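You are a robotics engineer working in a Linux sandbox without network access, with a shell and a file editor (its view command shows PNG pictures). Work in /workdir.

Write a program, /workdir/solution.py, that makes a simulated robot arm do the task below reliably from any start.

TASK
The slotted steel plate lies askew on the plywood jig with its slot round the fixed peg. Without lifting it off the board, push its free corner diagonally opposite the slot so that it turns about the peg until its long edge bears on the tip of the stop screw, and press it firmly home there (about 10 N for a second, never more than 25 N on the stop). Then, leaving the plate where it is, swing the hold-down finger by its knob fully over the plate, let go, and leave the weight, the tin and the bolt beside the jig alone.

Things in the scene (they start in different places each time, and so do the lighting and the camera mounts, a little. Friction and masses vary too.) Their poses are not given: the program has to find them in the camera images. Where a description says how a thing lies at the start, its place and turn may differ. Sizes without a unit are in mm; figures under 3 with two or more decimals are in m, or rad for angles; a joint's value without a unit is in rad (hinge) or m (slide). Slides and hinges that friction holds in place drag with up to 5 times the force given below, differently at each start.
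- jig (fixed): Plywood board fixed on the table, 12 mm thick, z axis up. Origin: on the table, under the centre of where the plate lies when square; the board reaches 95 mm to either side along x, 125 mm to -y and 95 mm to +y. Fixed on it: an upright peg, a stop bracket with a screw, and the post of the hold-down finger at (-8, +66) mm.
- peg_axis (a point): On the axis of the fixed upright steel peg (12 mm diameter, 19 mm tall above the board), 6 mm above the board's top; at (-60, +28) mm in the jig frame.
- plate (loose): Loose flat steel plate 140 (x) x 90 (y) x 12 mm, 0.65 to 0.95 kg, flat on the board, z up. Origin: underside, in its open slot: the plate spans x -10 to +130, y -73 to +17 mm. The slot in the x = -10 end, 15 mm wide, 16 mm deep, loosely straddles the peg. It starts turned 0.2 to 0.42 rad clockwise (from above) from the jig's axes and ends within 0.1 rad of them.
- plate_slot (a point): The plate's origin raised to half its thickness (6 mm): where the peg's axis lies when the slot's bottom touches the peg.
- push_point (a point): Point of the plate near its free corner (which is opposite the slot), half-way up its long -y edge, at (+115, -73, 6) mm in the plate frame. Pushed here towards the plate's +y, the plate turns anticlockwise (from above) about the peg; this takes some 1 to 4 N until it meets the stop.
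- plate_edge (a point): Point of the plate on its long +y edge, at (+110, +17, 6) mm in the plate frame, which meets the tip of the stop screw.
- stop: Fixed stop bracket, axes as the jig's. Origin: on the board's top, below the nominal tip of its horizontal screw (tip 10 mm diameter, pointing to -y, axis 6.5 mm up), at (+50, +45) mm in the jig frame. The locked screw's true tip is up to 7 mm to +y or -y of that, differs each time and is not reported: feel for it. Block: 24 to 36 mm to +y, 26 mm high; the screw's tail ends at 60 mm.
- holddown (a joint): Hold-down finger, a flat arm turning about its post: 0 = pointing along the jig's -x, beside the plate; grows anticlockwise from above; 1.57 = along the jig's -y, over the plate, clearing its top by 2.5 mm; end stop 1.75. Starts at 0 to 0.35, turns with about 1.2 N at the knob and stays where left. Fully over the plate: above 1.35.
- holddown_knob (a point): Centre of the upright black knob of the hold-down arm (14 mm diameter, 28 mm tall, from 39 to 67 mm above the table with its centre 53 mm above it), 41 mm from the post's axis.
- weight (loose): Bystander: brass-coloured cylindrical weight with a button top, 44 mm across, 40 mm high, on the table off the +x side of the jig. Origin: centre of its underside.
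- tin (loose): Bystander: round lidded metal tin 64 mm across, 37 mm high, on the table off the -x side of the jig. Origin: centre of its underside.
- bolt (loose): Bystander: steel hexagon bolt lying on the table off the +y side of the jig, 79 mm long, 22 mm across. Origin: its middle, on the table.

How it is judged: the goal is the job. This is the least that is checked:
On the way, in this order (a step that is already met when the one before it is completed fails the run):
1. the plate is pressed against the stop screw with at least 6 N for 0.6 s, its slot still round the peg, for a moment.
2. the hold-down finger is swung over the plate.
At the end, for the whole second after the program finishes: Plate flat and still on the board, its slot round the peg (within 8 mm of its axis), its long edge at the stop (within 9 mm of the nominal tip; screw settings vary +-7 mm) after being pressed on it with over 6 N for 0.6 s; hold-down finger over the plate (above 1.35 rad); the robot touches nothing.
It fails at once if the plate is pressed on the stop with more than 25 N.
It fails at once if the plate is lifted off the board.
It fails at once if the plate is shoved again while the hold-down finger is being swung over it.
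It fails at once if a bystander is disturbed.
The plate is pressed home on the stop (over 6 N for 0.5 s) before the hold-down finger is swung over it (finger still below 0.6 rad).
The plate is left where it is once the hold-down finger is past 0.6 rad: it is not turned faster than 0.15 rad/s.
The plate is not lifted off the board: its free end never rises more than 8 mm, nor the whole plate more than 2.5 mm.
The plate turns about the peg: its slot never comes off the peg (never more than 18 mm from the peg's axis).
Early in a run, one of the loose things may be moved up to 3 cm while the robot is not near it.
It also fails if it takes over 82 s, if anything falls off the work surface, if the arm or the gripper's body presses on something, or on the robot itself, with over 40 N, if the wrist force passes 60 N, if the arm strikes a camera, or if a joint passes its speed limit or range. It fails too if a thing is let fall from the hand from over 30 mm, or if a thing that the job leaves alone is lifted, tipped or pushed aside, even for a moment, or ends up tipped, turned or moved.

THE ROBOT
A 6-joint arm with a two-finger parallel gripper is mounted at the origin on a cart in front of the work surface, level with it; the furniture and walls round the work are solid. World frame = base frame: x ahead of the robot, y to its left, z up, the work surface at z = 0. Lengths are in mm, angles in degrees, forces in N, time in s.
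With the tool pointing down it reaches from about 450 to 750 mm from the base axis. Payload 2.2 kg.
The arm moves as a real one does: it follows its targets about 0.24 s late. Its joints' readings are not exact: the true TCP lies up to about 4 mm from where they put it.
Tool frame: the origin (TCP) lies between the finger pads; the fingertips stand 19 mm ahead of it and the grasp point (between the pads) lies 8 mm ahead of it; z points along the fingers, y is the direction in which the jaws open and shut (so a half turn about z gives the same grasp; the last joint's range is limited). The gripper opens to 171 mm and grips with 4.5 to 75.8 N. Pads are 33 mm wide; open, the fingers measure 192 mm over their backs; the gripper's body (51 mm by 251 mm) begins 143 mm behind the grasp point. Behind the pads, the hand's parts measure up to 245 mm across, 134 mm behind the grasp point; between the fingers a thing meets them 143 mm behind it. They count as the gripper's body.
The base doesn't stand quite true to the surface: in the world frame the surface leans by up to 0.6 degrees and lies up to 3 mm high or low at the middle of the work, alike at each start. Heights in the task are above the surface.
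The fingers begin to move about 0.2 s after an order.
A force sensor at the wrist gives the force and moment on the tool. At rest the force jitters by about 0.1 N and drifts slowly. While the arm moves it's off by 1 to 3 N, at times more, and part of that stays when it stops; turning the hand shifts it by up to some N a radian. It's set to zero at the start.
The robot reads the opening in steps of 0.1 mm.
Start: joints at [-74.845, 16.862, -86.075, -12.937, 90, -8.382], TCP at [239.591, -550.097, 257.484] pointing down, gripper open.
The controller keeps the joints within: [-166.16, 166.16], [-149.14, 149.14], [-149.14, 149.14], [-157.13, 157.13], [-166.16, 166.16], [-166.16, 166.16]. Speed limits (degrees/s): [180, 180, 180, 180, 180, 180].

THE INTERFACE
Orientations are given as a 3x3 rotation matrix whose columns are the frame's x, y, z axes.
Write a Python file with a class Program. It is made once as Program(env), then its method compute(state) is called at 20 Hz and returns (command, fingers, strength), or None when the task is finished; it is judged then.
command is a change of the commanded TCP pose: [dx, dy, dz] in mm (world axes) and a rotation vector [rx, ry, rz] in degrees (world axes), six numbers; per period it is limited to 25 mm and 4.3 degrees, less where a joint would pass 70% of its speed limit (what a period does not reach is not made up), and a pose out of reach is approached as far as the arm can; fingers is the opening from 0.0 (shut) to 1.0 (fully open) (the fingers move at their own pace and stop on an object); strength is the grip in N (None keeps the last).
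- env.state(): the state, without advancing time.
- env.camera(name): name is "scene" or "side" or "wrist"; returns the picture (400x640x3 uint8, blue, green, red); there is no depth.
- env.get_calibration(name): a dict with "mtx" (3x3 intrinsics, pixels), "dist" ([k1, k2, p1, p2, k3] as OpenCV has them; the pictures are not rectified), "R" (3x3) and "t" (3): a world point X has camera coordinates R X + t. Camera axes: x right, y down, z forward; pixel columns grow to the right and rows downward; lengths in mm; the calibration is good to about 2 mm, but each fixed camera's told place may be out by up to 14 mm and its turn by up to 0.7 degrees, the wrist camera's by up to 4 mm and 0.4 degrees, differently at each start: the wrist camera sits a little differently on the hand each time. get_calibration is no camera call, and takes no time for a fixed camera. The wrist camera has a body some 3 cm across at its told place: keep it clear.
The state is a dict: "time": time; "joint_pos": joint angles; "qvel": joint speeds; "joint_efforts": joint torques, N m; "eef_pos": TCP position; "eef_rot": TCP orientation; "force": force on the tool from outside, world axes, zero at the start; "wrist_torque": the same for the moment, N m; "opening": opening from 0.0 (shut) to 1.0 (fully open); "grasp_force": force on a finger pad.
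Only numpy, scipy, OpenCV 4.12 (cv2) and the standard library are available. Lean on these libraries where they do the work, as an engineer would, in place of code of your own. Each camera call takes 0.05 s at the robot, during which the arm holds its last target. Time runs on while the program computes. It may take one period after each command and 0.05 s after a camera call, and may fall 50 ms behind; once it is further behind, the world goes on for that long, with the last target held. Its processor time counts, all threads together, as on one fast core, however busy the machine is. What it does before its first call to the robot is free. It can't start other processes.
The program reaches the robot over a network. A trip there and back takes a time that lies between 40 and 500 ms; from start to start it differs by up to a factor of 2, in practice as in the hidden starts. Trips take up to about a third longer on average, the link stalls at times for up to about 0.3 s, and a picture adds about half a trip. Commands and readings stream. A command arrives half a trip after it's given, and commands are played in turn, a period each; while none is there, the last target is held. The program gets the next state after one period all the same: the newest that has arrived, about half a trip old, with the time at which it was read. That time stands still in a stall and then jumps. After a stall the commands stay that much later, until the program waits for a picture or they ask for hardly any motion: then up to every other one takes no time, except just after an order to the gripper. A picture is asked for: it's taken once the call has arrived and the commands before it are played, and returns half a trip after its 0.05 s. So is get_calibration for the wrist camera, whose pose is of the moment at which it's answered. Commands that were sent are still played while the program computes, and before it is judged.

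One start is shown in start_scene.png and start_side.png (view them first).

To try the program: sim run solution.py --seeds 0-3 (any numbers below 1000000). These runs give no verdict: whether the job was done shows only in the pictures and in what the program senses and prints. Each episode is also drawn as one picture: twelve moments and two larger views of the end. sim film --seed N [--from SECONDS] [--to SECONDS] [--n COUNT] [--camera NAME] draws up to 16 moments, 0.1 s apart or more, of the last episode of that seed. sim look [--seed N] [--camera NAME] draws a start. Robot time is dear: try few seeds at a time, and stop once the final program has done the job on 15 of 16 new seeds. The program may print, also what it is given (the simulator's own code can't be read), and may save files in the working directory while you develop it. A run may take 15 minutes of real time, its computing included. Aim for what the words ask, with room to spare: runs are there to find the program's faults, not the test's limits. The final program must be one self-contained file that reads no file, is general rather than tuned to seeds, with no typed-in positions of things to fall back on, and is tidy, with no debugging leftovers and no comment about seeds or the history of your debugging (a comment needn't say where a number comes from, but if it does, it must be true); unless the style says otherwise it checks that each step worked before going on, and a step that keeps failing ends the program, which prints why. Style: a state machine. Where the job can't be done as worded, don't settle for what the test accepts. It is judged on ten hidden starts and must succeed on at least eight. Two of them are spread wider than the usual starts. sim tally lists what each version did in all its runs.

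View /workdir/start_scene.png

View /workdir/start_side.png

```bash
cd /workdir; ls -la; sim --help; sim run --help; sim look --help; sim film --help; nproc; python3 -V
```

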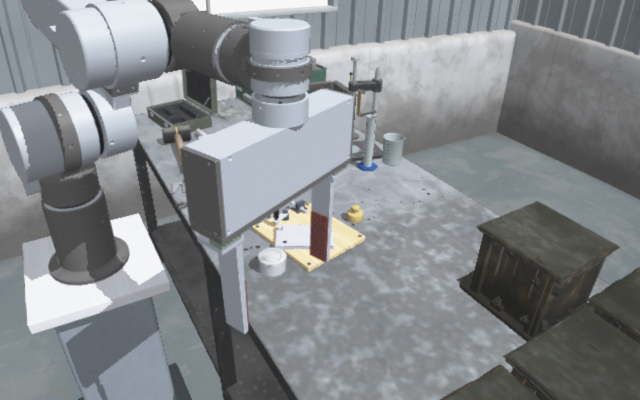

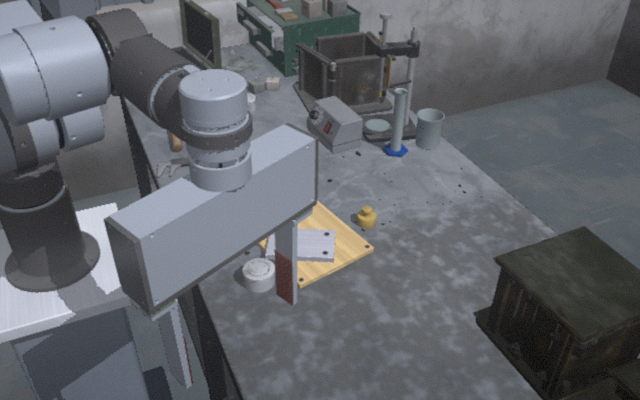

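```text
total 752
drwxr-xr-x  3 agent agent   4096 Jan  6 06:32 .
drwxr-xr-x 23 root  root    4096 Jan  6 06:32 ..
drwxr-xr-x  2 agent agent   4096 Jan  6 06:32 pics
-rw-r--r--  1 agent agent 337645 Jan  1  1970 start_scene.png
-rw-r--r--  1 agent agent 415467 Jan  1  1970 start_side.png
usage: sim [-h] {run,look,film,tally} ...

positional arguments:
  {run,look,film,tally}

options:
  -h, --help            show this help message and exit
usage: sim run [-h] [--seeds SEEDS] [--film] program

positional arguments:
  program

options:
  -h, --help     show this help message and exit
  --seeds SEEDS
  --film
usage: sim look [-h] [--seed SEED] [--camera CAMERA]

options:
  -h, --help       show this help message and exit
  --seed SEED
  --camera CAMERA
usage: sim film [-h] [--seed SEED] [--from START] [--to STOP] [--n N]
                [--camera CAMERA]

options:
  -h, --help       show this help message and exit
  --seed SEED
  --from START
  --to STOP
  --n N
  --camera CAMERA
4
Python 3.13.15
```

```bash
cd /workdir; sim look --seed 1; sim look --seed 2 --camera wrist; ls pics
cat > p0.py <<'E'
import numpy as np, cv2
np.set_printoptions(precision=3,suppress=True)
class Program:
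    def __init__(s,env):
        s.env=env
        print(env.state())
        for n in ['scene','side','wrist']:
            c=env.get_calibration(n); print(n,c, -np.array(c['R']).T@c['t'])
    def compute(s,st): return None
E
sim run p0.py --seeds 0
```

```text
picture: /workdir/pics/look_1.png
picture: /workdir/pics/look_2.png
look_1.png
look_2.png
seed 0: ran (1.37 s)
  peaks (forces smoothed over 0.04 s; joint_speed as a share of its limit): {'wrist_N': 0.11, 'joint_speed': 0.0}
  printed:
    {'time': 0.0, 'joint_pos': array([-74.846,  16.864, -86.658, -12.621,  90.007,  -8.383]), 'qvel': array([-0.125, -0.019, -0.026, -0.084, -0.173, -0.021]), 'joint_efforts': array([ -0.346, -45.935,  27.961,  -6.299,  -0.056,   0.003]), 'eef_pos': array([ 238.216, -544.893,  251.164]), 'eef_rot': array([[ 0.399, -0.917, -0.004],
           [-0.917, -0.399,  0.015],
           [-0.016, -0.002, -1.   ]]), 'force': array([0., 0., 0.]), 'wrist_torque': array([-0.   , -0.001,  0.001]), 'grasp_force': 0.0, 'opening': 1.0002158441255398}
    scene {'mtx': array([[470.202,   0.   , 315.751],
           [  0.   , 470.202, 196.288],
           [  0.   ,   0.   ,   1.   ]]), 'dist': array([-0.104,  0.   ,  0.   ,  0.   ,  0.   ]), 'R': array([[ 0.846, -0.532, -0.032],
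           [-0.287, -0.406, -0.868],
           [ 0.448,  0.743, -0.496]]), 't': array([-515.851,  166.851, 1085.603])} [   -2.208 -1013.493   667.31 ]
    side {'mtx': array([[601.278,   0.   , 317.057],
           [  0.   , 601.278, 195.82 ],
           [  0.   ,   0.   ,   1.   ]]), 'dist': array([-0.001,  0.   ,  0.   ,  0.   ,  0.   ]), 'R': array([[ 0.901, -0.432, -0.023],
           [-0.27 , -0.519, -0.811],
           [ 0.339,  0.738, -0.584]]), 't': array([-534.324,  135.962, 1242.7  ])} [   97.276 -1076.992   823.963]
    wrist {'mtx': array([[275.833,   0.   , 321.967],
           [  0.   , 275.833, 199.73 ],
           [  0.   ,   0.   ,   1.   ]]), 'dist': array([-0.023,  0.   ,  0.   ,  0.   ,  0.   ]), 'R': array([[-0.917, -0.4  , -0.001],
           [-0.389,  0.891,  0.235],
           [-0.093,  0.216, -0.972]]), 't': array([ 22.139, 546.301, 615.715])} [ 289.792 -610.912  469.945]
1 run
```

View /workdir/pics/look_1.png

View /workdir/pics/look_2.png

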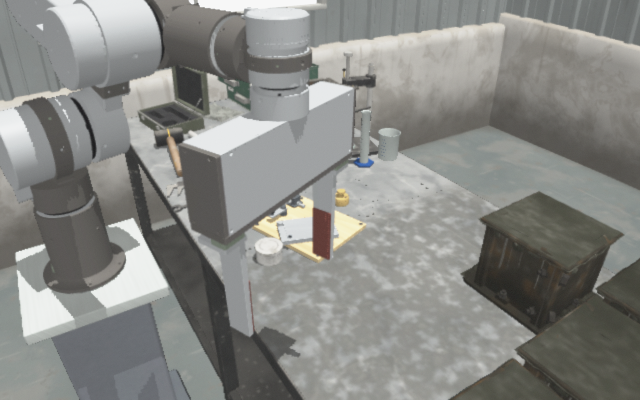

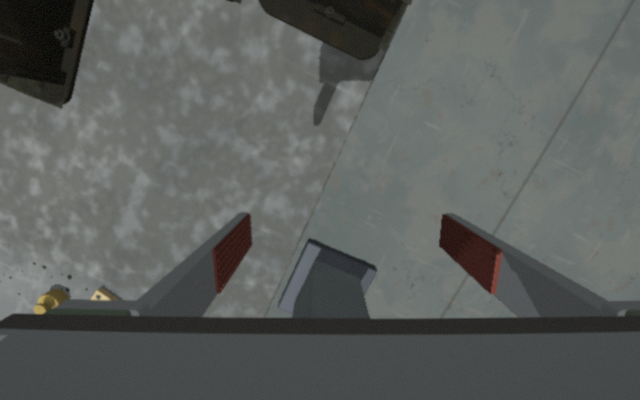

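```bash
cd /workdir; mkdir -p d
cat > p1.py <<'E'
import numpy as np, cv2, pickle, os
from scipy.spatial.transform import Rotation as Ro
np.set_printoptions(precision=2,suppress=True)
def down(yaw):
    c,s=np.cos(yaw),np.sin(yaw)
    return np.array([[c,s,0],[s,-c,0],[0,0,-1.]])
class Program:
    def __init__(s,env):
        s.env=env; st=env.state(); s.p=st['eef_pos'].copy(); s.R=st['eef_rot'].copy(); s.g=s.run(); s.log=[]; s.f=1.0
        s.id=len(os.listdir('d'))
    def shot(s,names):
        for n in names:
            t=s.env.state()['time']
            s.log.append((n,s.env.camera(n),s.env.get_calibration(n),s.env.state()))
            print(n,t,s.env.state()['time'],s.st['eef_pos'],s.p,s.st['joint_pos'],s.st['force'])
    def move(s,p,R,T):
        p0=s.p.copy();R0=s.R.copy(); rv=Ro.from_matrix(R@R0.T).as_rotvec(); n=int(T*20); pr=0
        for i in range(1,n+1):
            u=i/n; u=u*u*(3-2*u)
            yield np.r_[(p-p0)*(u-pr),np.degrees(rv)*(u-pr)]
            pr=u
        s.p=np.array(p,float);s.R=R
        for i in range(20): yield np.zeros(6)
    def run(s):
        s.shot(['scene','side'])
        yield from s.move(np.array([520,-150,200.]),down(0),3)
        s.shot(['scene','side','wrist'])
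        s.f=0
        yield from s.move(np.array([520,-150,100.]),down(0),2)
        s.shot(['scene','side','wrist'])
        pickle.dump(s.log,open(f'd/a{s.id}.pk','wb'))
    def compute(s,st):
        s.st=st
        c=next(s.g,None)
        return None if c is None else (c,s.f,None)
E
python3 -c "
import numpy as np
R=np.array([[ 0.901, -0.432, -0.023],[-0.27 , -0.519, -0.811],[ 0.339,  0.738, -0.584]]);C=np.array([97.276,-1076.992,823.963])
for u,v in [(305,245),(372,248),(303,286),(258,278),(366,222),(397,152),(480,315)]:
  d=R.T@np.array([(u-317)/601,(v-196)/601,1]);print(C+d*(12-C[2])/d[2])"
```

```text
[ 470.96901137 -196.72750768   12.        ]
[ 589.80909434 -268.38660939   12.        ]
[ 417.00947813 -304.84786852   12.        ]
[ 347.89186124 -244.85524269   12.        ]
[ 621.33140206 -187.40236346   12.        ]
[833.86218634  28.56703034  12.        ]
[ 670.33320774 -516.73029643   12.        ]
```

```bash
cd /workdir; sed -i 's/520,-150/480,-200/' p1.py; sim run p1.py --seeds 0-2; ls d
cat > v.py <<'E'
import pickle,sys,cv2,numpy as np
L=pickle.load(open(sys.argv[1],'rb'))
ims=[l[1] for l in L[2:]]
cv2.imwrite('v.png',np.vstack([np.hstack(ims[:3]),np.hstack(ims[3:6])]))
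E
python3 v.py d/a0.pk
```

View /workdir/v.png

```text
seed 0: ran (9.7 s)
  peaks (forces smoothed over 0.04 s; joint_speed as a share of its limit): {'wrist_N': 0.73, 'joint_speed': 0.12}
  printed:
    scene 0.0 0.1167 [ 238.22 -544.89  251.16] [ 238.22 -544.89  251.16] [-74.85  16.86 -86.66 -12.62  90.01  -8.38] [0. 0. 0.]
    side 0.1167 0.2583 [ 238.22 -544.89  251.16] [ 238.22 -544.89  251.16] [-74.85  16.86 -86.66 -12.62  90.01  -8.38] [0. 0. 0.]
    scene 4.2667 4.4583 [ 481.36 -205.24  206.33] [ 480. -200.  200.] [ -32.92    6.03 -110.99  -27.85   90.37  -32.92] [-0.76 -0.11 -0.22]
    side 4.4583 4.6 [ 481.36 -205.24  206.33] [ 480. -200.  200.] [ -32.92    6.03 -110.99  -27.85   90.37  -32.92] [-0.76 -0.11 -0.22]
    wrist 4.6 4.8167 [ 481.36 -205.24  206.33] [ 480. -200.  200.] [ -32.92    6.03 -110.99  -27.85   90.37  -32.92] [-0.76 -0.11 -0.22]
    scene 7.8167 7.9833 [ 481.4  -205.2   106.35] [ 480. -200.  100.] [ -32.92   18.46 -120.31  -49.61   90.37  -32.92] [-0.32  0.25 -0.16]
    side 7.9833 8.1417 [ 481.4  -205.2   106.35] [ 480. -200.  100.] [ -32.92   18.46 -120.31  -49.61   90.37  -32.92] [-0.32  0.25 -0.16]
    wrist 8.1417 8.3667 [ 481.4  -205.2   106.35] [ 480. -200.  100.] [ -32.92   18.46 -120.31  -49.61   90.37  -32.92] [-0.32  0.25 -0.16]
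seed 1: ran (10.39 s)
  peaks (forces smoothed over 0.04 s; joint_speed as a share of its limit): {'wrist_N': 0.74, 'joint_speed': 0.12}
  printed:
    scene 0.0 0.1583 [ 238.22 -544.89  251.16] [ 238.22 -544.89  251.16] [-74.85  16.86 -86.66 -12.62  90.01  -8.38] [0. 0. 0.]
    side 0.1583 0.4083 [ 238.22 -544.89  251.16] [ 238.22 -544.89  251.16] [-74.85  16.86 -86.66 -12.62  90.01  -8.38] [0. 0. 0.]
    scene 4.4167 4.6833 [ 481.35 -205.25  206.33] [ 480. -200.  200.] [ -32.93    6.03 -110.99  -27.85   90.37  -32.92] [ 0.13  0.67 -0.02]
    side 4.6833 4.8833 [ 481.35 -205.25  206.33] [ 480. -200.  200.] [ -32.93    6.03 -110.99  -27.85   90.37  -32.92] [ 0.13  0.67 -0.02]
    wrist 4.8833 5.2333 [ 481.35 -205.25  206.33] [ 480. -200.  200.] [ -32.93    6.03 -110.99  -27.85   90.37  -32.92] [ 0.13  0.67 -0.02]
    scene 8.2083 8.475 [ 481.41 -205.21  106.37] [ 480. -200.  100.] [ -32.92   18.46 -120.31  -49.6    90.37  -32.92] [0.39 0.62 0.23]
    side 8.475 8.7167 [ 481.41 -205.21  106.37] [ 480. -200.  100.] [ -32.92   18.46 -120.31  -49.6    90.37  -32.92] [0.39 0.62 0.23]
    wrist 8.7167 9.0417 [ 481.41 -205.21  106.37] [ 480. -200.  100.] [ -32.92   18.46 -120.31  -49.6    90.37  -32.92] [0.39 0.62 0.23]
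seed 2: ran (9.97 s)
  peaks (forces smoothed over 0.04 s; joint_speed as a share of its limit): {'wrist_N': 0.71, 'joint_speed': 0.12}
  printed:
    scene 0.0 0.225 [ 238.22 -544.89  251.16] [ 238.22 -544.89  251.16] [-74.85  16.86 -86.66 -12.62  90.01  -8.38] [0. 0. 0.]
    side 0.225 0.3833 [ 238.22 -544.89  251.16] [ 238.22 -544.89  251.16] [-74.85  16.86 -86.66 -12.62  90.01  -8.38] [0. 0. 0.]
    scene 4.3833 4.55 [ 481.36 -205.24  206.33] [ 480. -200.  200.] [ -32.92    6.03 -110.99  -27.85   90.37  -32.92] [ 0.27 -0.18  0.55]
    side 4.55 4.7083 [ 481.36 -205.24  206.33] [ 480. -200.  200.] [ -32.92    6.03 -110.99  -27.85   90.37  -32.92] [ 0.27 -0.18  0.55]
    wrist 4.7083 5.0917 [ 481.36 -205.24  206.33] [ 480. -200.  200.] [ -32.92    6.03 -110.99  -27.85   90.37  -32.92] [ 0.27 -0.18  0.55]
    scene 8.0917 8.2583 [ 481.4  -205.2   106.36] [ 480. -200.  100.] [ -32.92   18.46 -120.31  -49.61   90.37  -32.92] [-0.13  0.16  0.17]
    side 8.2583 8.4167 [ 481.4  -205.2   106.36] [ 480. -200.  100.] [ -32.92   18.46 -120.31  -49.61   90.37  -32.92] [-0.13  0.16  0.17]
    wrist 8.4167 8.6417 [ 481.4  -205.2   106.36] [ 480. -200.  100.] [ -32.92   18.46 -120.31  -49.61   90.37  -32.92] [-0.13  0.16  0.17]
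seed 0 drawn, picture: /workdir/pics/film_4_0.png
seed 1 drawn, picture: /workdir/pics/film_4_1.png
seed 2 drawn, picture: /workdir/pics/film_4_2.png
3 run
a0.pk
```

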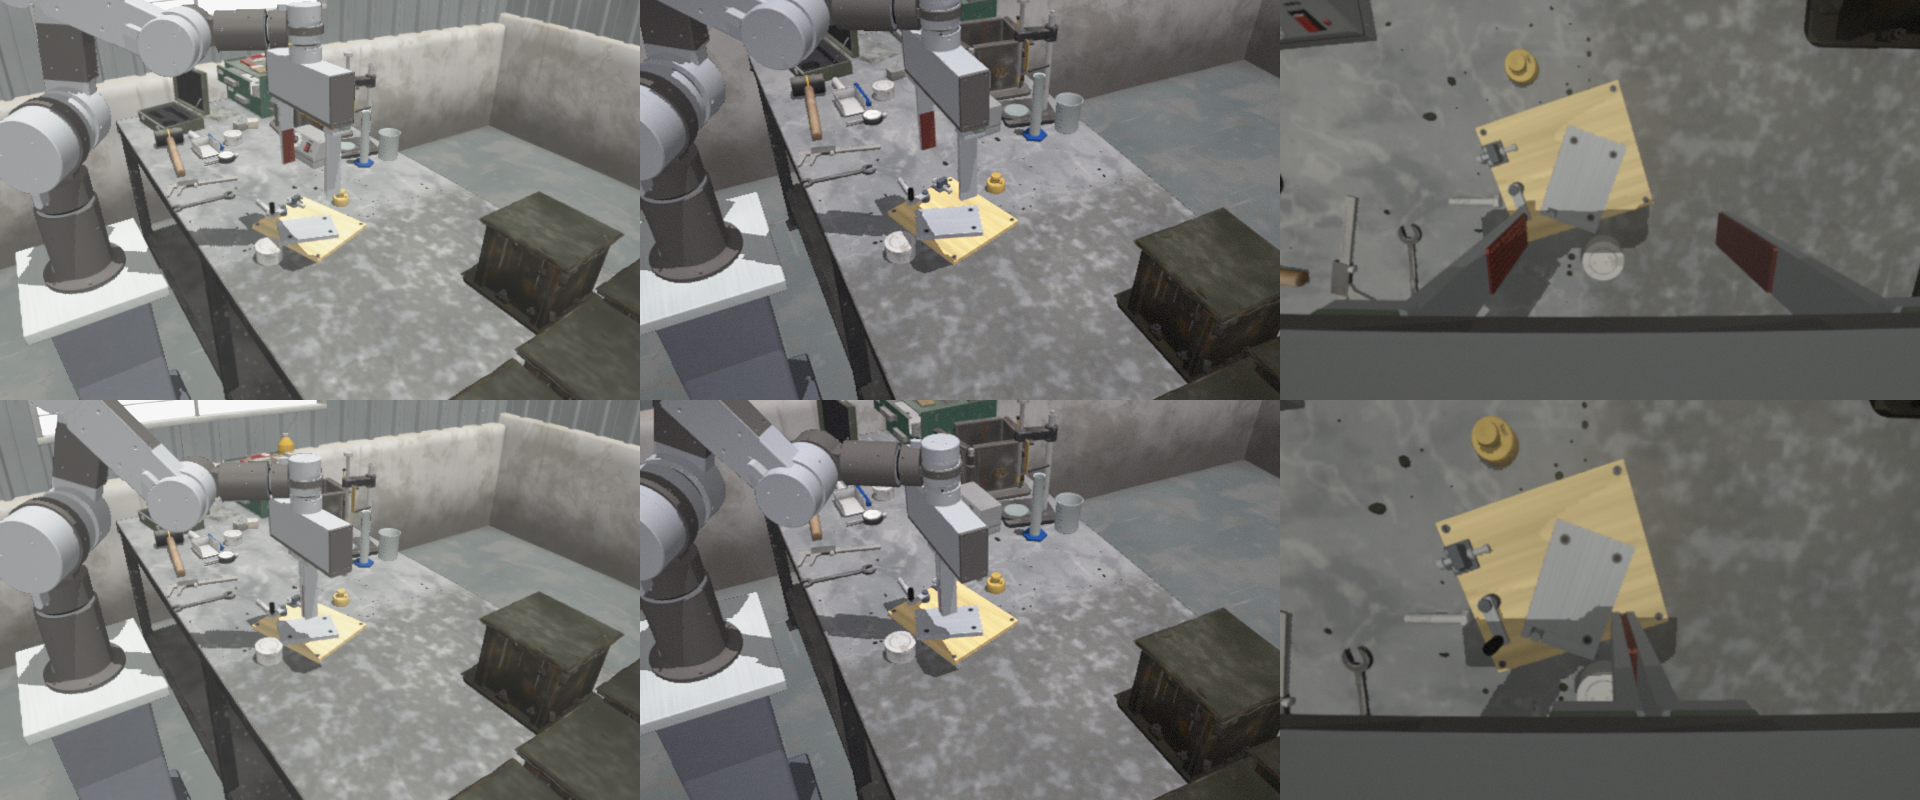

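```bash
cd /workdir; python3 -c "
import pickle,cv2,numpy as np
L=pickle.load(open('d/a0.pk','rb'))
im=L[7][1]; cv2.imwrite('v.png',cv2.resize(im[0:330,110:440],None,fx=4,fy=4,interpolation=cv2.INTER_CUBIC))
for l in (L[4],L[7]):
  c,s=l[2],l[3]; print(s['eef_rot'].T@(-c['R'].T@c['t']-s['eef_pos']), s['eef_rot'].T@c['R'].T, s['opening'], s['eef_rot'])
"
```

View /workdir/v.png

View /workdir/pics/film_4_2.png

```text
[  77.7094743   -21.48046626 -219.95811615] [[ 4.36296843e-04 -9.75469673e-01 -2.20133428e-01]
 [ 9.99999444e-01  2.14276038e-04  1.03245030e-03]
 [-9.59954635e-04 -2.20133756e-01  9.75469224e-01]] 1.0002158441255398 [[ 9.99879347e-01 -1.33140054e-05  1.55335735e-02]
 [ 2.44396026e-05 -9.99997047e-01 -2.43025984e-03]
 [ 1.55335600e-02  2.43034626e-03 -9.99876393e-01]]
[  77.70985317  -21.48011243 -219.95659392] [[ 4.34723414e-04 -9.75469573e-01 -2.20133874e-01]
 [ 9.99999446e-01  2.12945554e-04  1.03119642e-03]
 [-9.59024204e-04 -2.20134200e-01  9.75469125e-01]] 0.0028234745070586866 [[ 9.99878791e-01 -4.26589804e-07  1.55693089e-02]
 [ 3.66298871e-05 -9.99997168e-01 -2.37981249e-03]
 [ 1.55692659e-02  2.38009434e-03 -9.99875959e-01]]
```

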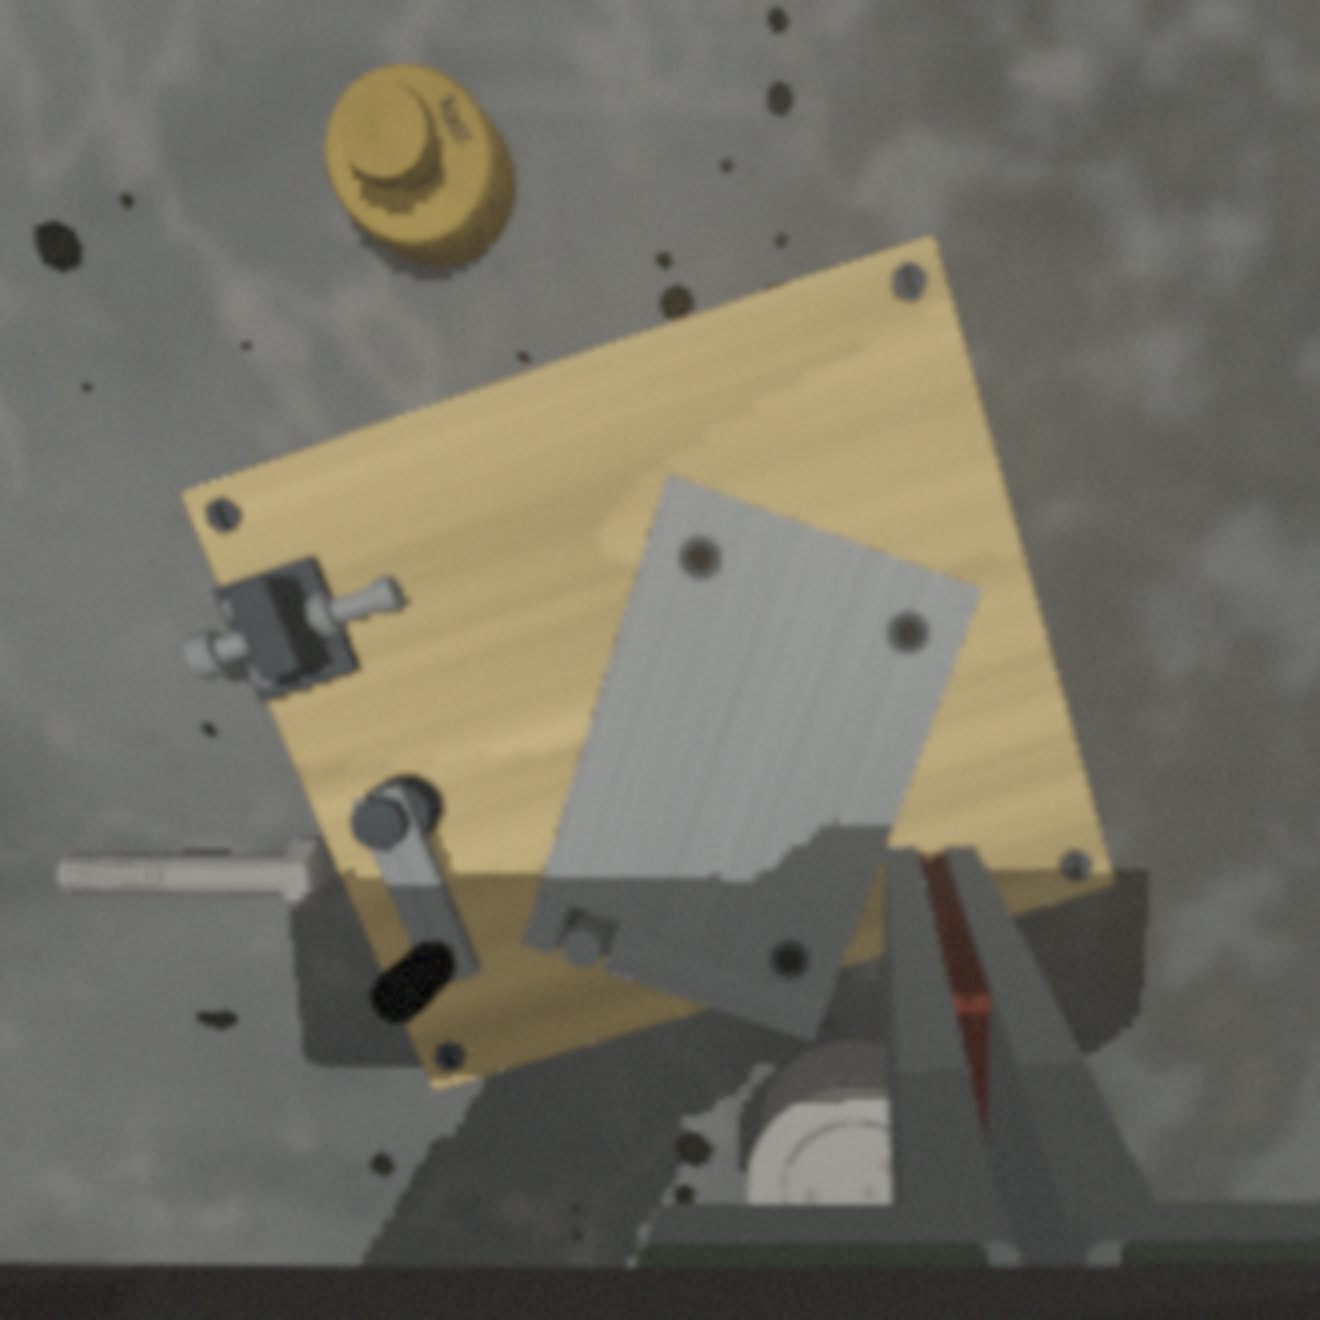

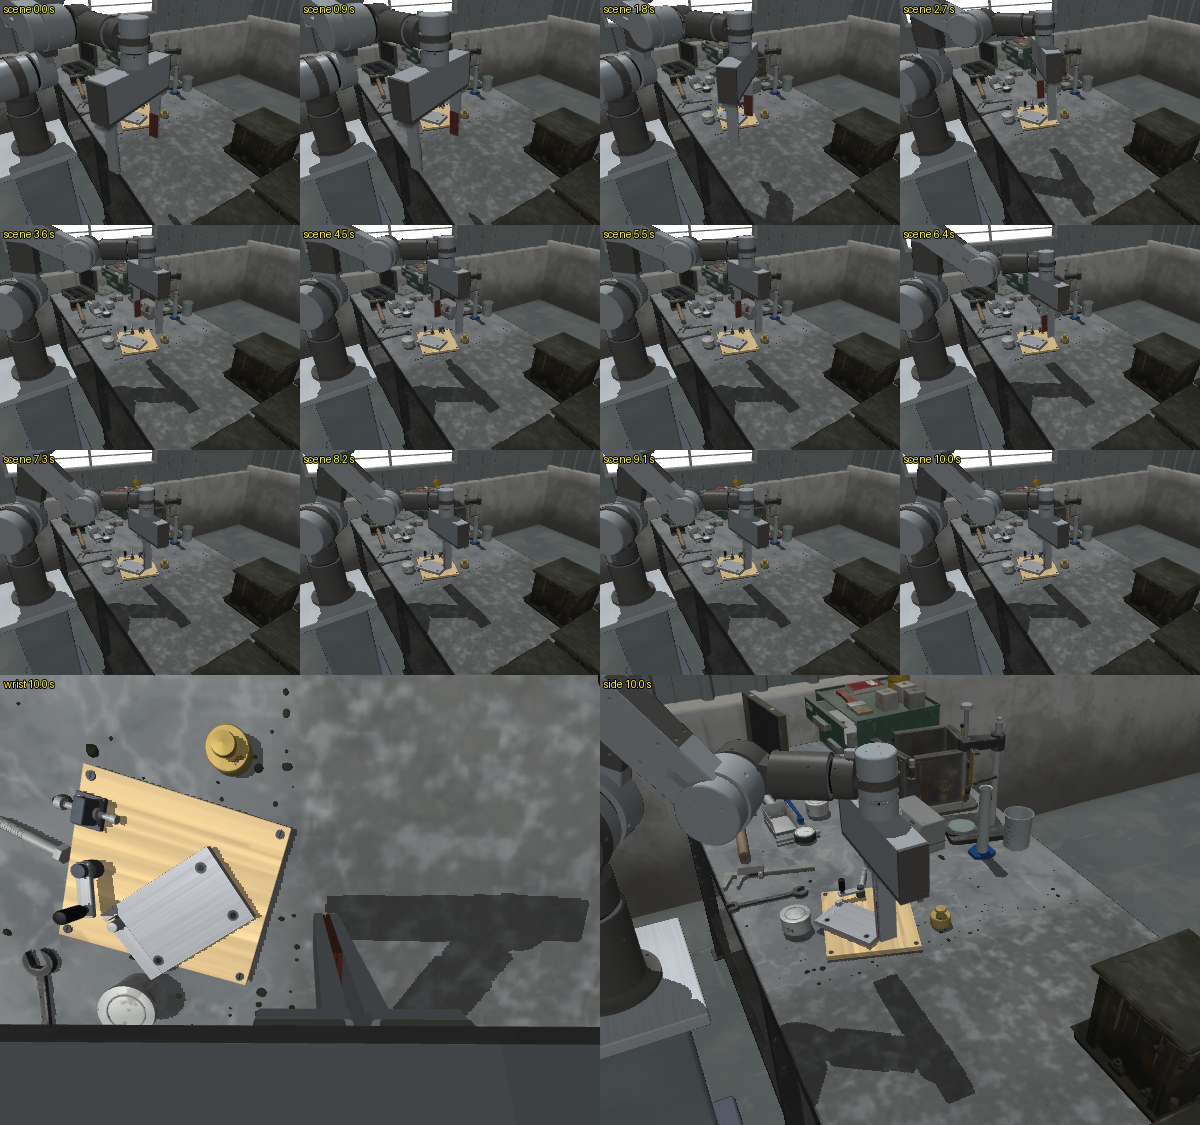

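```bash
cd /workdir; cat > head.py <<'E'
"""Turn the slotted plate about its peg onto the stop screw, press it home, swing the hold-down over it.

Lengths are in mm, angles in rad, forces in N. The jig, the plate and the knob are found in the
pictures; the board's height and the stop screw are found by touch.
"""
import cv2
import numpy as np
from scipy.ndimage import gaussian_filter1d, map_coordinates
from scipy.optimize import least_squares
from scipy.spatial.transform import Rotation

# Shapes, in the jig's frame and the plate's frame. Rectangles are (x0, x1, y0, y1).
BOARD = (-95.0, 95.0, -125.0, 95.0)
BOARD_MIDDLE = np.array([0.0, -15.0])
BOARD_TOP = 12.0
PEG = np.array([-60.0, 28.0])
STOP_TIP = np.array([50.0, 45.0])
STOP_PLAY = 7.0
STOP_BLOCK = (42.0, 58.0, 69.0, 81.0)
POST = np.array([-8.0, 66.0])
PLATE = (-10.0, 130.0, -73.0, 17.0)
PLATE_TOP = 24.0
PUSH_POINT = np.array([115.0, -73.0])
PLATE_EDGE = np.array([110.0, 17.0])
KNOB_ARM = 41.0
KNOB_RADIUS = 7.0
KNOB_BOTTOM, KNOB_TOP = 39.0, 67.0


# ---------------------------------------------------------------- geometry

def rot2(angle):
    c, s = np.cos(angle), np.sin(angle)
    return np.array([[c, -s], [s, c]])


def heading(angle):
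    return np.array([np.cos(angle), np.sin(angle)])


def bearing(vector):
    return np.arctan2(vector[1], vector[0])


def wrap(angle):
    return (angle + np.pi) % (2 * np.pi) - np.pi


def at_height(xy, z):
    """Points (..., 2) with the height(s) z appended."""
    xy = np.asarray(xy, float)
    return np.concatenate([xy, np.broadcast_to(z, xy.shape[:-1])[..., None]], axis=-1)


def inside(xy, rect, margin=0.0):
    x, y = xy[..., 0], xy[..., 1]
    return (x > rect[0] - margin) & (x < rect[1] + margin) & (y > rect[2] - margin) & (y < rect[3] + margin)


def grid(rect, step):
    return np.stack(np.meshgrid(np.arange(rect[0], rect[1] + 1e-6, step),
                                np.arange(rect[2], rect[3] + 1e-6, step)), axis=-1)


def outline(rect, step):
    """Points along a rectangle's sides, clear of its corners, and their outward normals."""
    xs = np.arange(rect[0] + step, rect[1] - step / 2, step)
    ys = np.arange(rect[2] + step, rect[3] - step / 2, step)
    rows = ([(x, rect[2], 0, -1) for x in xs] + [(x, rect[3], 0, 1) for x in xs]
            + [(rect[0], y, -1, 0) for y in ys] + [(rect[1], y, 1, 0) for y in ys])
    rows = np.array(rows, float)
    return rows[:, :2], rows[:, 2:]


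def jig_to_world(jig, points):
    """jig is (x, y, z, yaw, lean about x, lean about y)."""
    return points @ Rotation.from_euler("zxy", jig[3:]).as_matrix().T + jig[:3]


def plate_to_jig(plate, points):
    """plate is (x, y, turn) in the jig's frame."""
    return points @ rot2(plate[2]).T + plate[:2]


def knob_place(angle):
    return POST - KNOB_ARM * heading(angle)


# ---------------------------------------------------------------- vision

class View:
    """One undistorted picture with the pose of its camera."""

    def __init__(self, picture, calibration):
        self.K, self.R, self.t = (np.asarray(calibration[k], float) for k in ("mtx", "R", "t"))
        self.eye = -self.R.T @ self.t
        picture = cv2.undistort(picture, self.K, np.asarray(calibration["dist"], float))
        blue, green, red = cv2.split(cv2.GaussianBlur(picture.astype(np.float32), (0, 0), 0.6))
        self.grey = (blue + green + red) / 3
        # Yellowness as a ratio is much the same in light and in shadow.
        self.yellow = (np.minimum(red, 1.2 * green) - blue) / (red + blue + 20)
        self.wood = ((self.yellow > 0.11) & (self.grey > 45)).astype(np.float32)

    def project(self, points):
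        rays = (points @ self.R.T + self.t) @ self.K.T
        return rays[..., :2] / np.maximum(rays[..., 2:], 1e-6)

    @staticmethod
    def read(channel, pixels, outside=0.0):
        return map_coordinates(channel, [pixels[..., 1], pixels[..., 0]], order=1, cval=outside)

    def sample(self, channel, points, outside=0.0):
        return self.read(channel, self.project(points), outside)


def fit_outline(view, model, guess, spread, wood_inside):
    """Fit model(params) -> (edge points, the same 1 mm further out) to the edges of the wood.

    spread is how far each parameter is expected to lie from the guess.
    Returns the parameters and the share of the points that lie on an edge.
    """
    params = np.array(guess, float)
    for reach in (9.0, 4.0, 2.5):
        edge, beyond = (view.project(p) for p in model(params))
        along = np.gradient(edge, axis=0)
        normal = beyond - edge
        normal /= np.linalg.norm(normal, axis=1, keepdims=True)
        steps = np.arange(-reach, reach + 0.01, 0.25)
        profile = view.read(view.yellow, edge[:, None] + steps[:, None] * normal[:, None], np.nan)
        slope = gaussian_filter1d(profile, 3.0, axis=1, order=1, mode="nearest") * 4
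        slope = np.nan_to_num(-slope if wood_inside else slope)
        found = slope.max(axis=1) > 0.025
        if found.sum() < 12:
            return params, 0.0
        seen = edge + steps[slope.argmax(axis=1), None] * normal

        def misfit(p):
            return np.sum((view.project(model(p)[0]) - seen) * normal, axis=1)[found]

        params = least_squares(lambda p: np.r_[misfit(p), 0.5 * (p - guess) / spread], params,
                               loss="soft_l1" if reach > 5 else "cauchy", f_scale=0.6,
                               x_scale=spread, max_nfev=20).x
    return params, np.sum(np.abs(misfit(params)) < 1.0) / len(edge)


def spot_board(views):
    """Rough place of the largest patch of plywood in the arm's reach, or None."""
    cell = 8.0
    places = grid((0, 900, -900, 900), cell)
    wood = np.max([v.sample(v.wood * (v.grey > 90), at_height(places, BOARD_TOP)) for v in views], axis=0)
    radius = np.linalg.norm(places, axis=-1)
    density = cv2.GaussianBlur(wood * ((radius > 300) & (radius < 850)), (0, 0), 70 / cell)
    if density.max() < 0.15:
        return None
    return places[np.unravel_index(density.argmax(), density.shape)]


def search_plate(view, jig):
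    """Best turn of the plate about the peg, and how well it explains where the board is hidden."""
    places = grid((-90, 90, -120, 50), 4.0).reshape(-1, 2)
    hidden = 1 - 2 * view.sample(view.wood, jig_to_world(jig, at_height(places, PLATE_TOP)), 0.5)
    turns = np.arange(-1.3, 0.2, 0.02)
    scores = [np.mean(hidden * (2 * inside((places - PEG) @ rot2(a), PLATE) - 1)) for a in turns]
    return turns[np.argmax(scores)], max(scores)


def search_jig(view, near):
    """Rough pose of the jig, whichever way it is turned, from a picture taken above it."""
    cell = 4.0
    places = grid((near[0] - 320, near[0] + 320, near[1] - 320, near[1] + 320), cell)
    wood = view.sample(view.wood, at_height(places, BOARD_TOP)).astype(np.float32)
    patch = grid((-168, 168, -168, 168), cell)
    half = len(patch) // 2
    matches = []
    for yaw in np.radians(np.arange(0, 180, 3)):
        local = patch @ rot2(yaw) + BOARD_MIDDLE
        template = 2.0 * inside(local, BOARD) - inside(local, BOARD, 20) - 0.7 * inside(local, BOARD, -25)
        _, score, _, (col, row) = cv2.minMaxLoc(cv2.matchTemplate(wood, template.astype(np.float32), cv2.TM_CCORR))
        matches.append((score, yaw, places[row + half, col + half]))
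    _, yaw, middle = max(matches, key=lambda m: m[0])

    def likeness(jig):
        block = jig_to_world(jig, at_height(grid(STOP_BLOCK, 4.0), PLATE_TOP))
        return search_plate(view, jig)[1] - 0.3 * view.sample(view.wood, block).mean()

    turns = wrap(yaw + np.arange(4) * np.pi / 2)
    return max((np.r_[middle - rot2(a) @ BOARD_MIDDLE, 0, a, 0, 0] for a in turns), key=likeness)


def fit_jig(view, guess):
    """Pose of the jig from the board's outline, and the share of the outline that was seen."""
    points, normals = outline(BOARD, 5.0)
    eye = rot2(-guess[3]) @ (view.eye[:2] - guess[:2])
    # Where a side face is in view, the outline is that face's lower edge.
    z = np.where(np.sum((eye - points) * normals, axis=1) > 0, 0.0, BOARD_TOP)
    edge, beyond = at_height(points, z), at_height(points + normals, z)
    return fit_outline(view, lambda p: (jig_to_world(p, edge), jig_to_world(p, beyond)),
                       np.r_[guess[:4], 0, 0], np.array([20, 20, 8, 0.1, 0.01, 0.01]), True)


def fit_plate(view, jig):
    """Pose of the plate in the jig's frame, and the share of its outline that was seen."""
    guess = np.r_[PEG, search_plate(view, jig)[0]]
    points, normals = outline(PLATE, 4.0)
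    on_board = inside(plate_to_jig(guess, points), BOARD, -8)
    points, normals = points[on_board], normals[on_board]
    eye = rot2(-guess[2]) @ (rot2(-jig[3]) @ (view.eye[:2] - jig[:2]) - PEG)
    z = np.where(np.sum((eye - points) * normals, axis=1) > 0, BOARD_TOP, PLATE_TOP)

    def model(p):
        return [jig_to_world(jig, at_height(plate_to_jig(p, q), z)) for q in (points, points + normals)]

    return fit_outline(view, model, guess, np.array([10, 10, 0.2]), False)


def find_knob(view, jig):
    """Angle of the hold-down finger from its black knob, or None."""
    disc = grid((-6, 6, -6, 6), 2.0).reshape(-1, 2)
    disc = disc[np.linalg.norm(disc, axis=1) < KNOB_RADIUS - 0.5]
    body = np.concatenate([at_height(disc, z) for z in np.linspace(KNOB_BOTTOM + 4, KNOB_TOP, 4)])
    angles = np.arange(-0.3, 1.95, 0.01)
    places = at_height([knob_place(a) for a in angles], 0.0)
    grey = view.sample(view.grey, jig_to_world(jig, places[:, None] + body), 255.0).mean(axis=1)
    grey = gaussian_filter1d(grey, 2.0)
    return angles[grey.argmin()] if grey.min() < 0.5 * np.median(grey) else None
E
sed -i '/along = np.gradient/d' head.py
cat > t.py <<'E'
from head import *
import pickle,time
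np.set_printoptions(precision=3,suppress=True)
L=pickle.load(open('d/a0.pk','rb'))
V=[View(l[1],l[2]) for l in L]
t=time.time();n=spot_board(V[:2]);print(n,time.time()-t)
for v in (V[4],V[7]):
    t=time.time();j=search_jig(v,n);print(j,time.time()-t)
    j,q=fit_jig(v,j);print(j,q,time.time()-t)
    print(fit_plate(v,j),find_knob(v,j),time.time()-t)
cv2.imwrite('v.png',np.vstack([np.hstack([V[i].yellow*600+50 for i in (0,1,7)]),np.hstack([V[i].wood*255 for i in (0,1,7)])]).clip(0,255).astype('uint8'))
E
python3 t.py
```

View /workdir/v.png

```text
[ 576. -180.] 0.0038399696350097656
[ 515.365 -117.734    0.       0.314    0.       0.   ] 0.07114434242248535
[ 515.601 -116.651    0.214    0.308    0.003    0.   ] 0.83125 0.08280277252197266
(array([-57.688,  27.281,  -0.649]), np.float64(0.989247311827957)) 0.05000000000000032 0.09717178344726562
[ 515.365 -117.734    0.       0.314    0.       0.   ] 0.06762933731079102
[ 515.924 -116.515   -1.124    0.308    0.007   -0.   ] 0.825 0.07941555976867676
(array([-57.664,  27.222,  -0.649]), np.float64(0.978494623655914)) 0.010000000000000286 0.0936279296875
```

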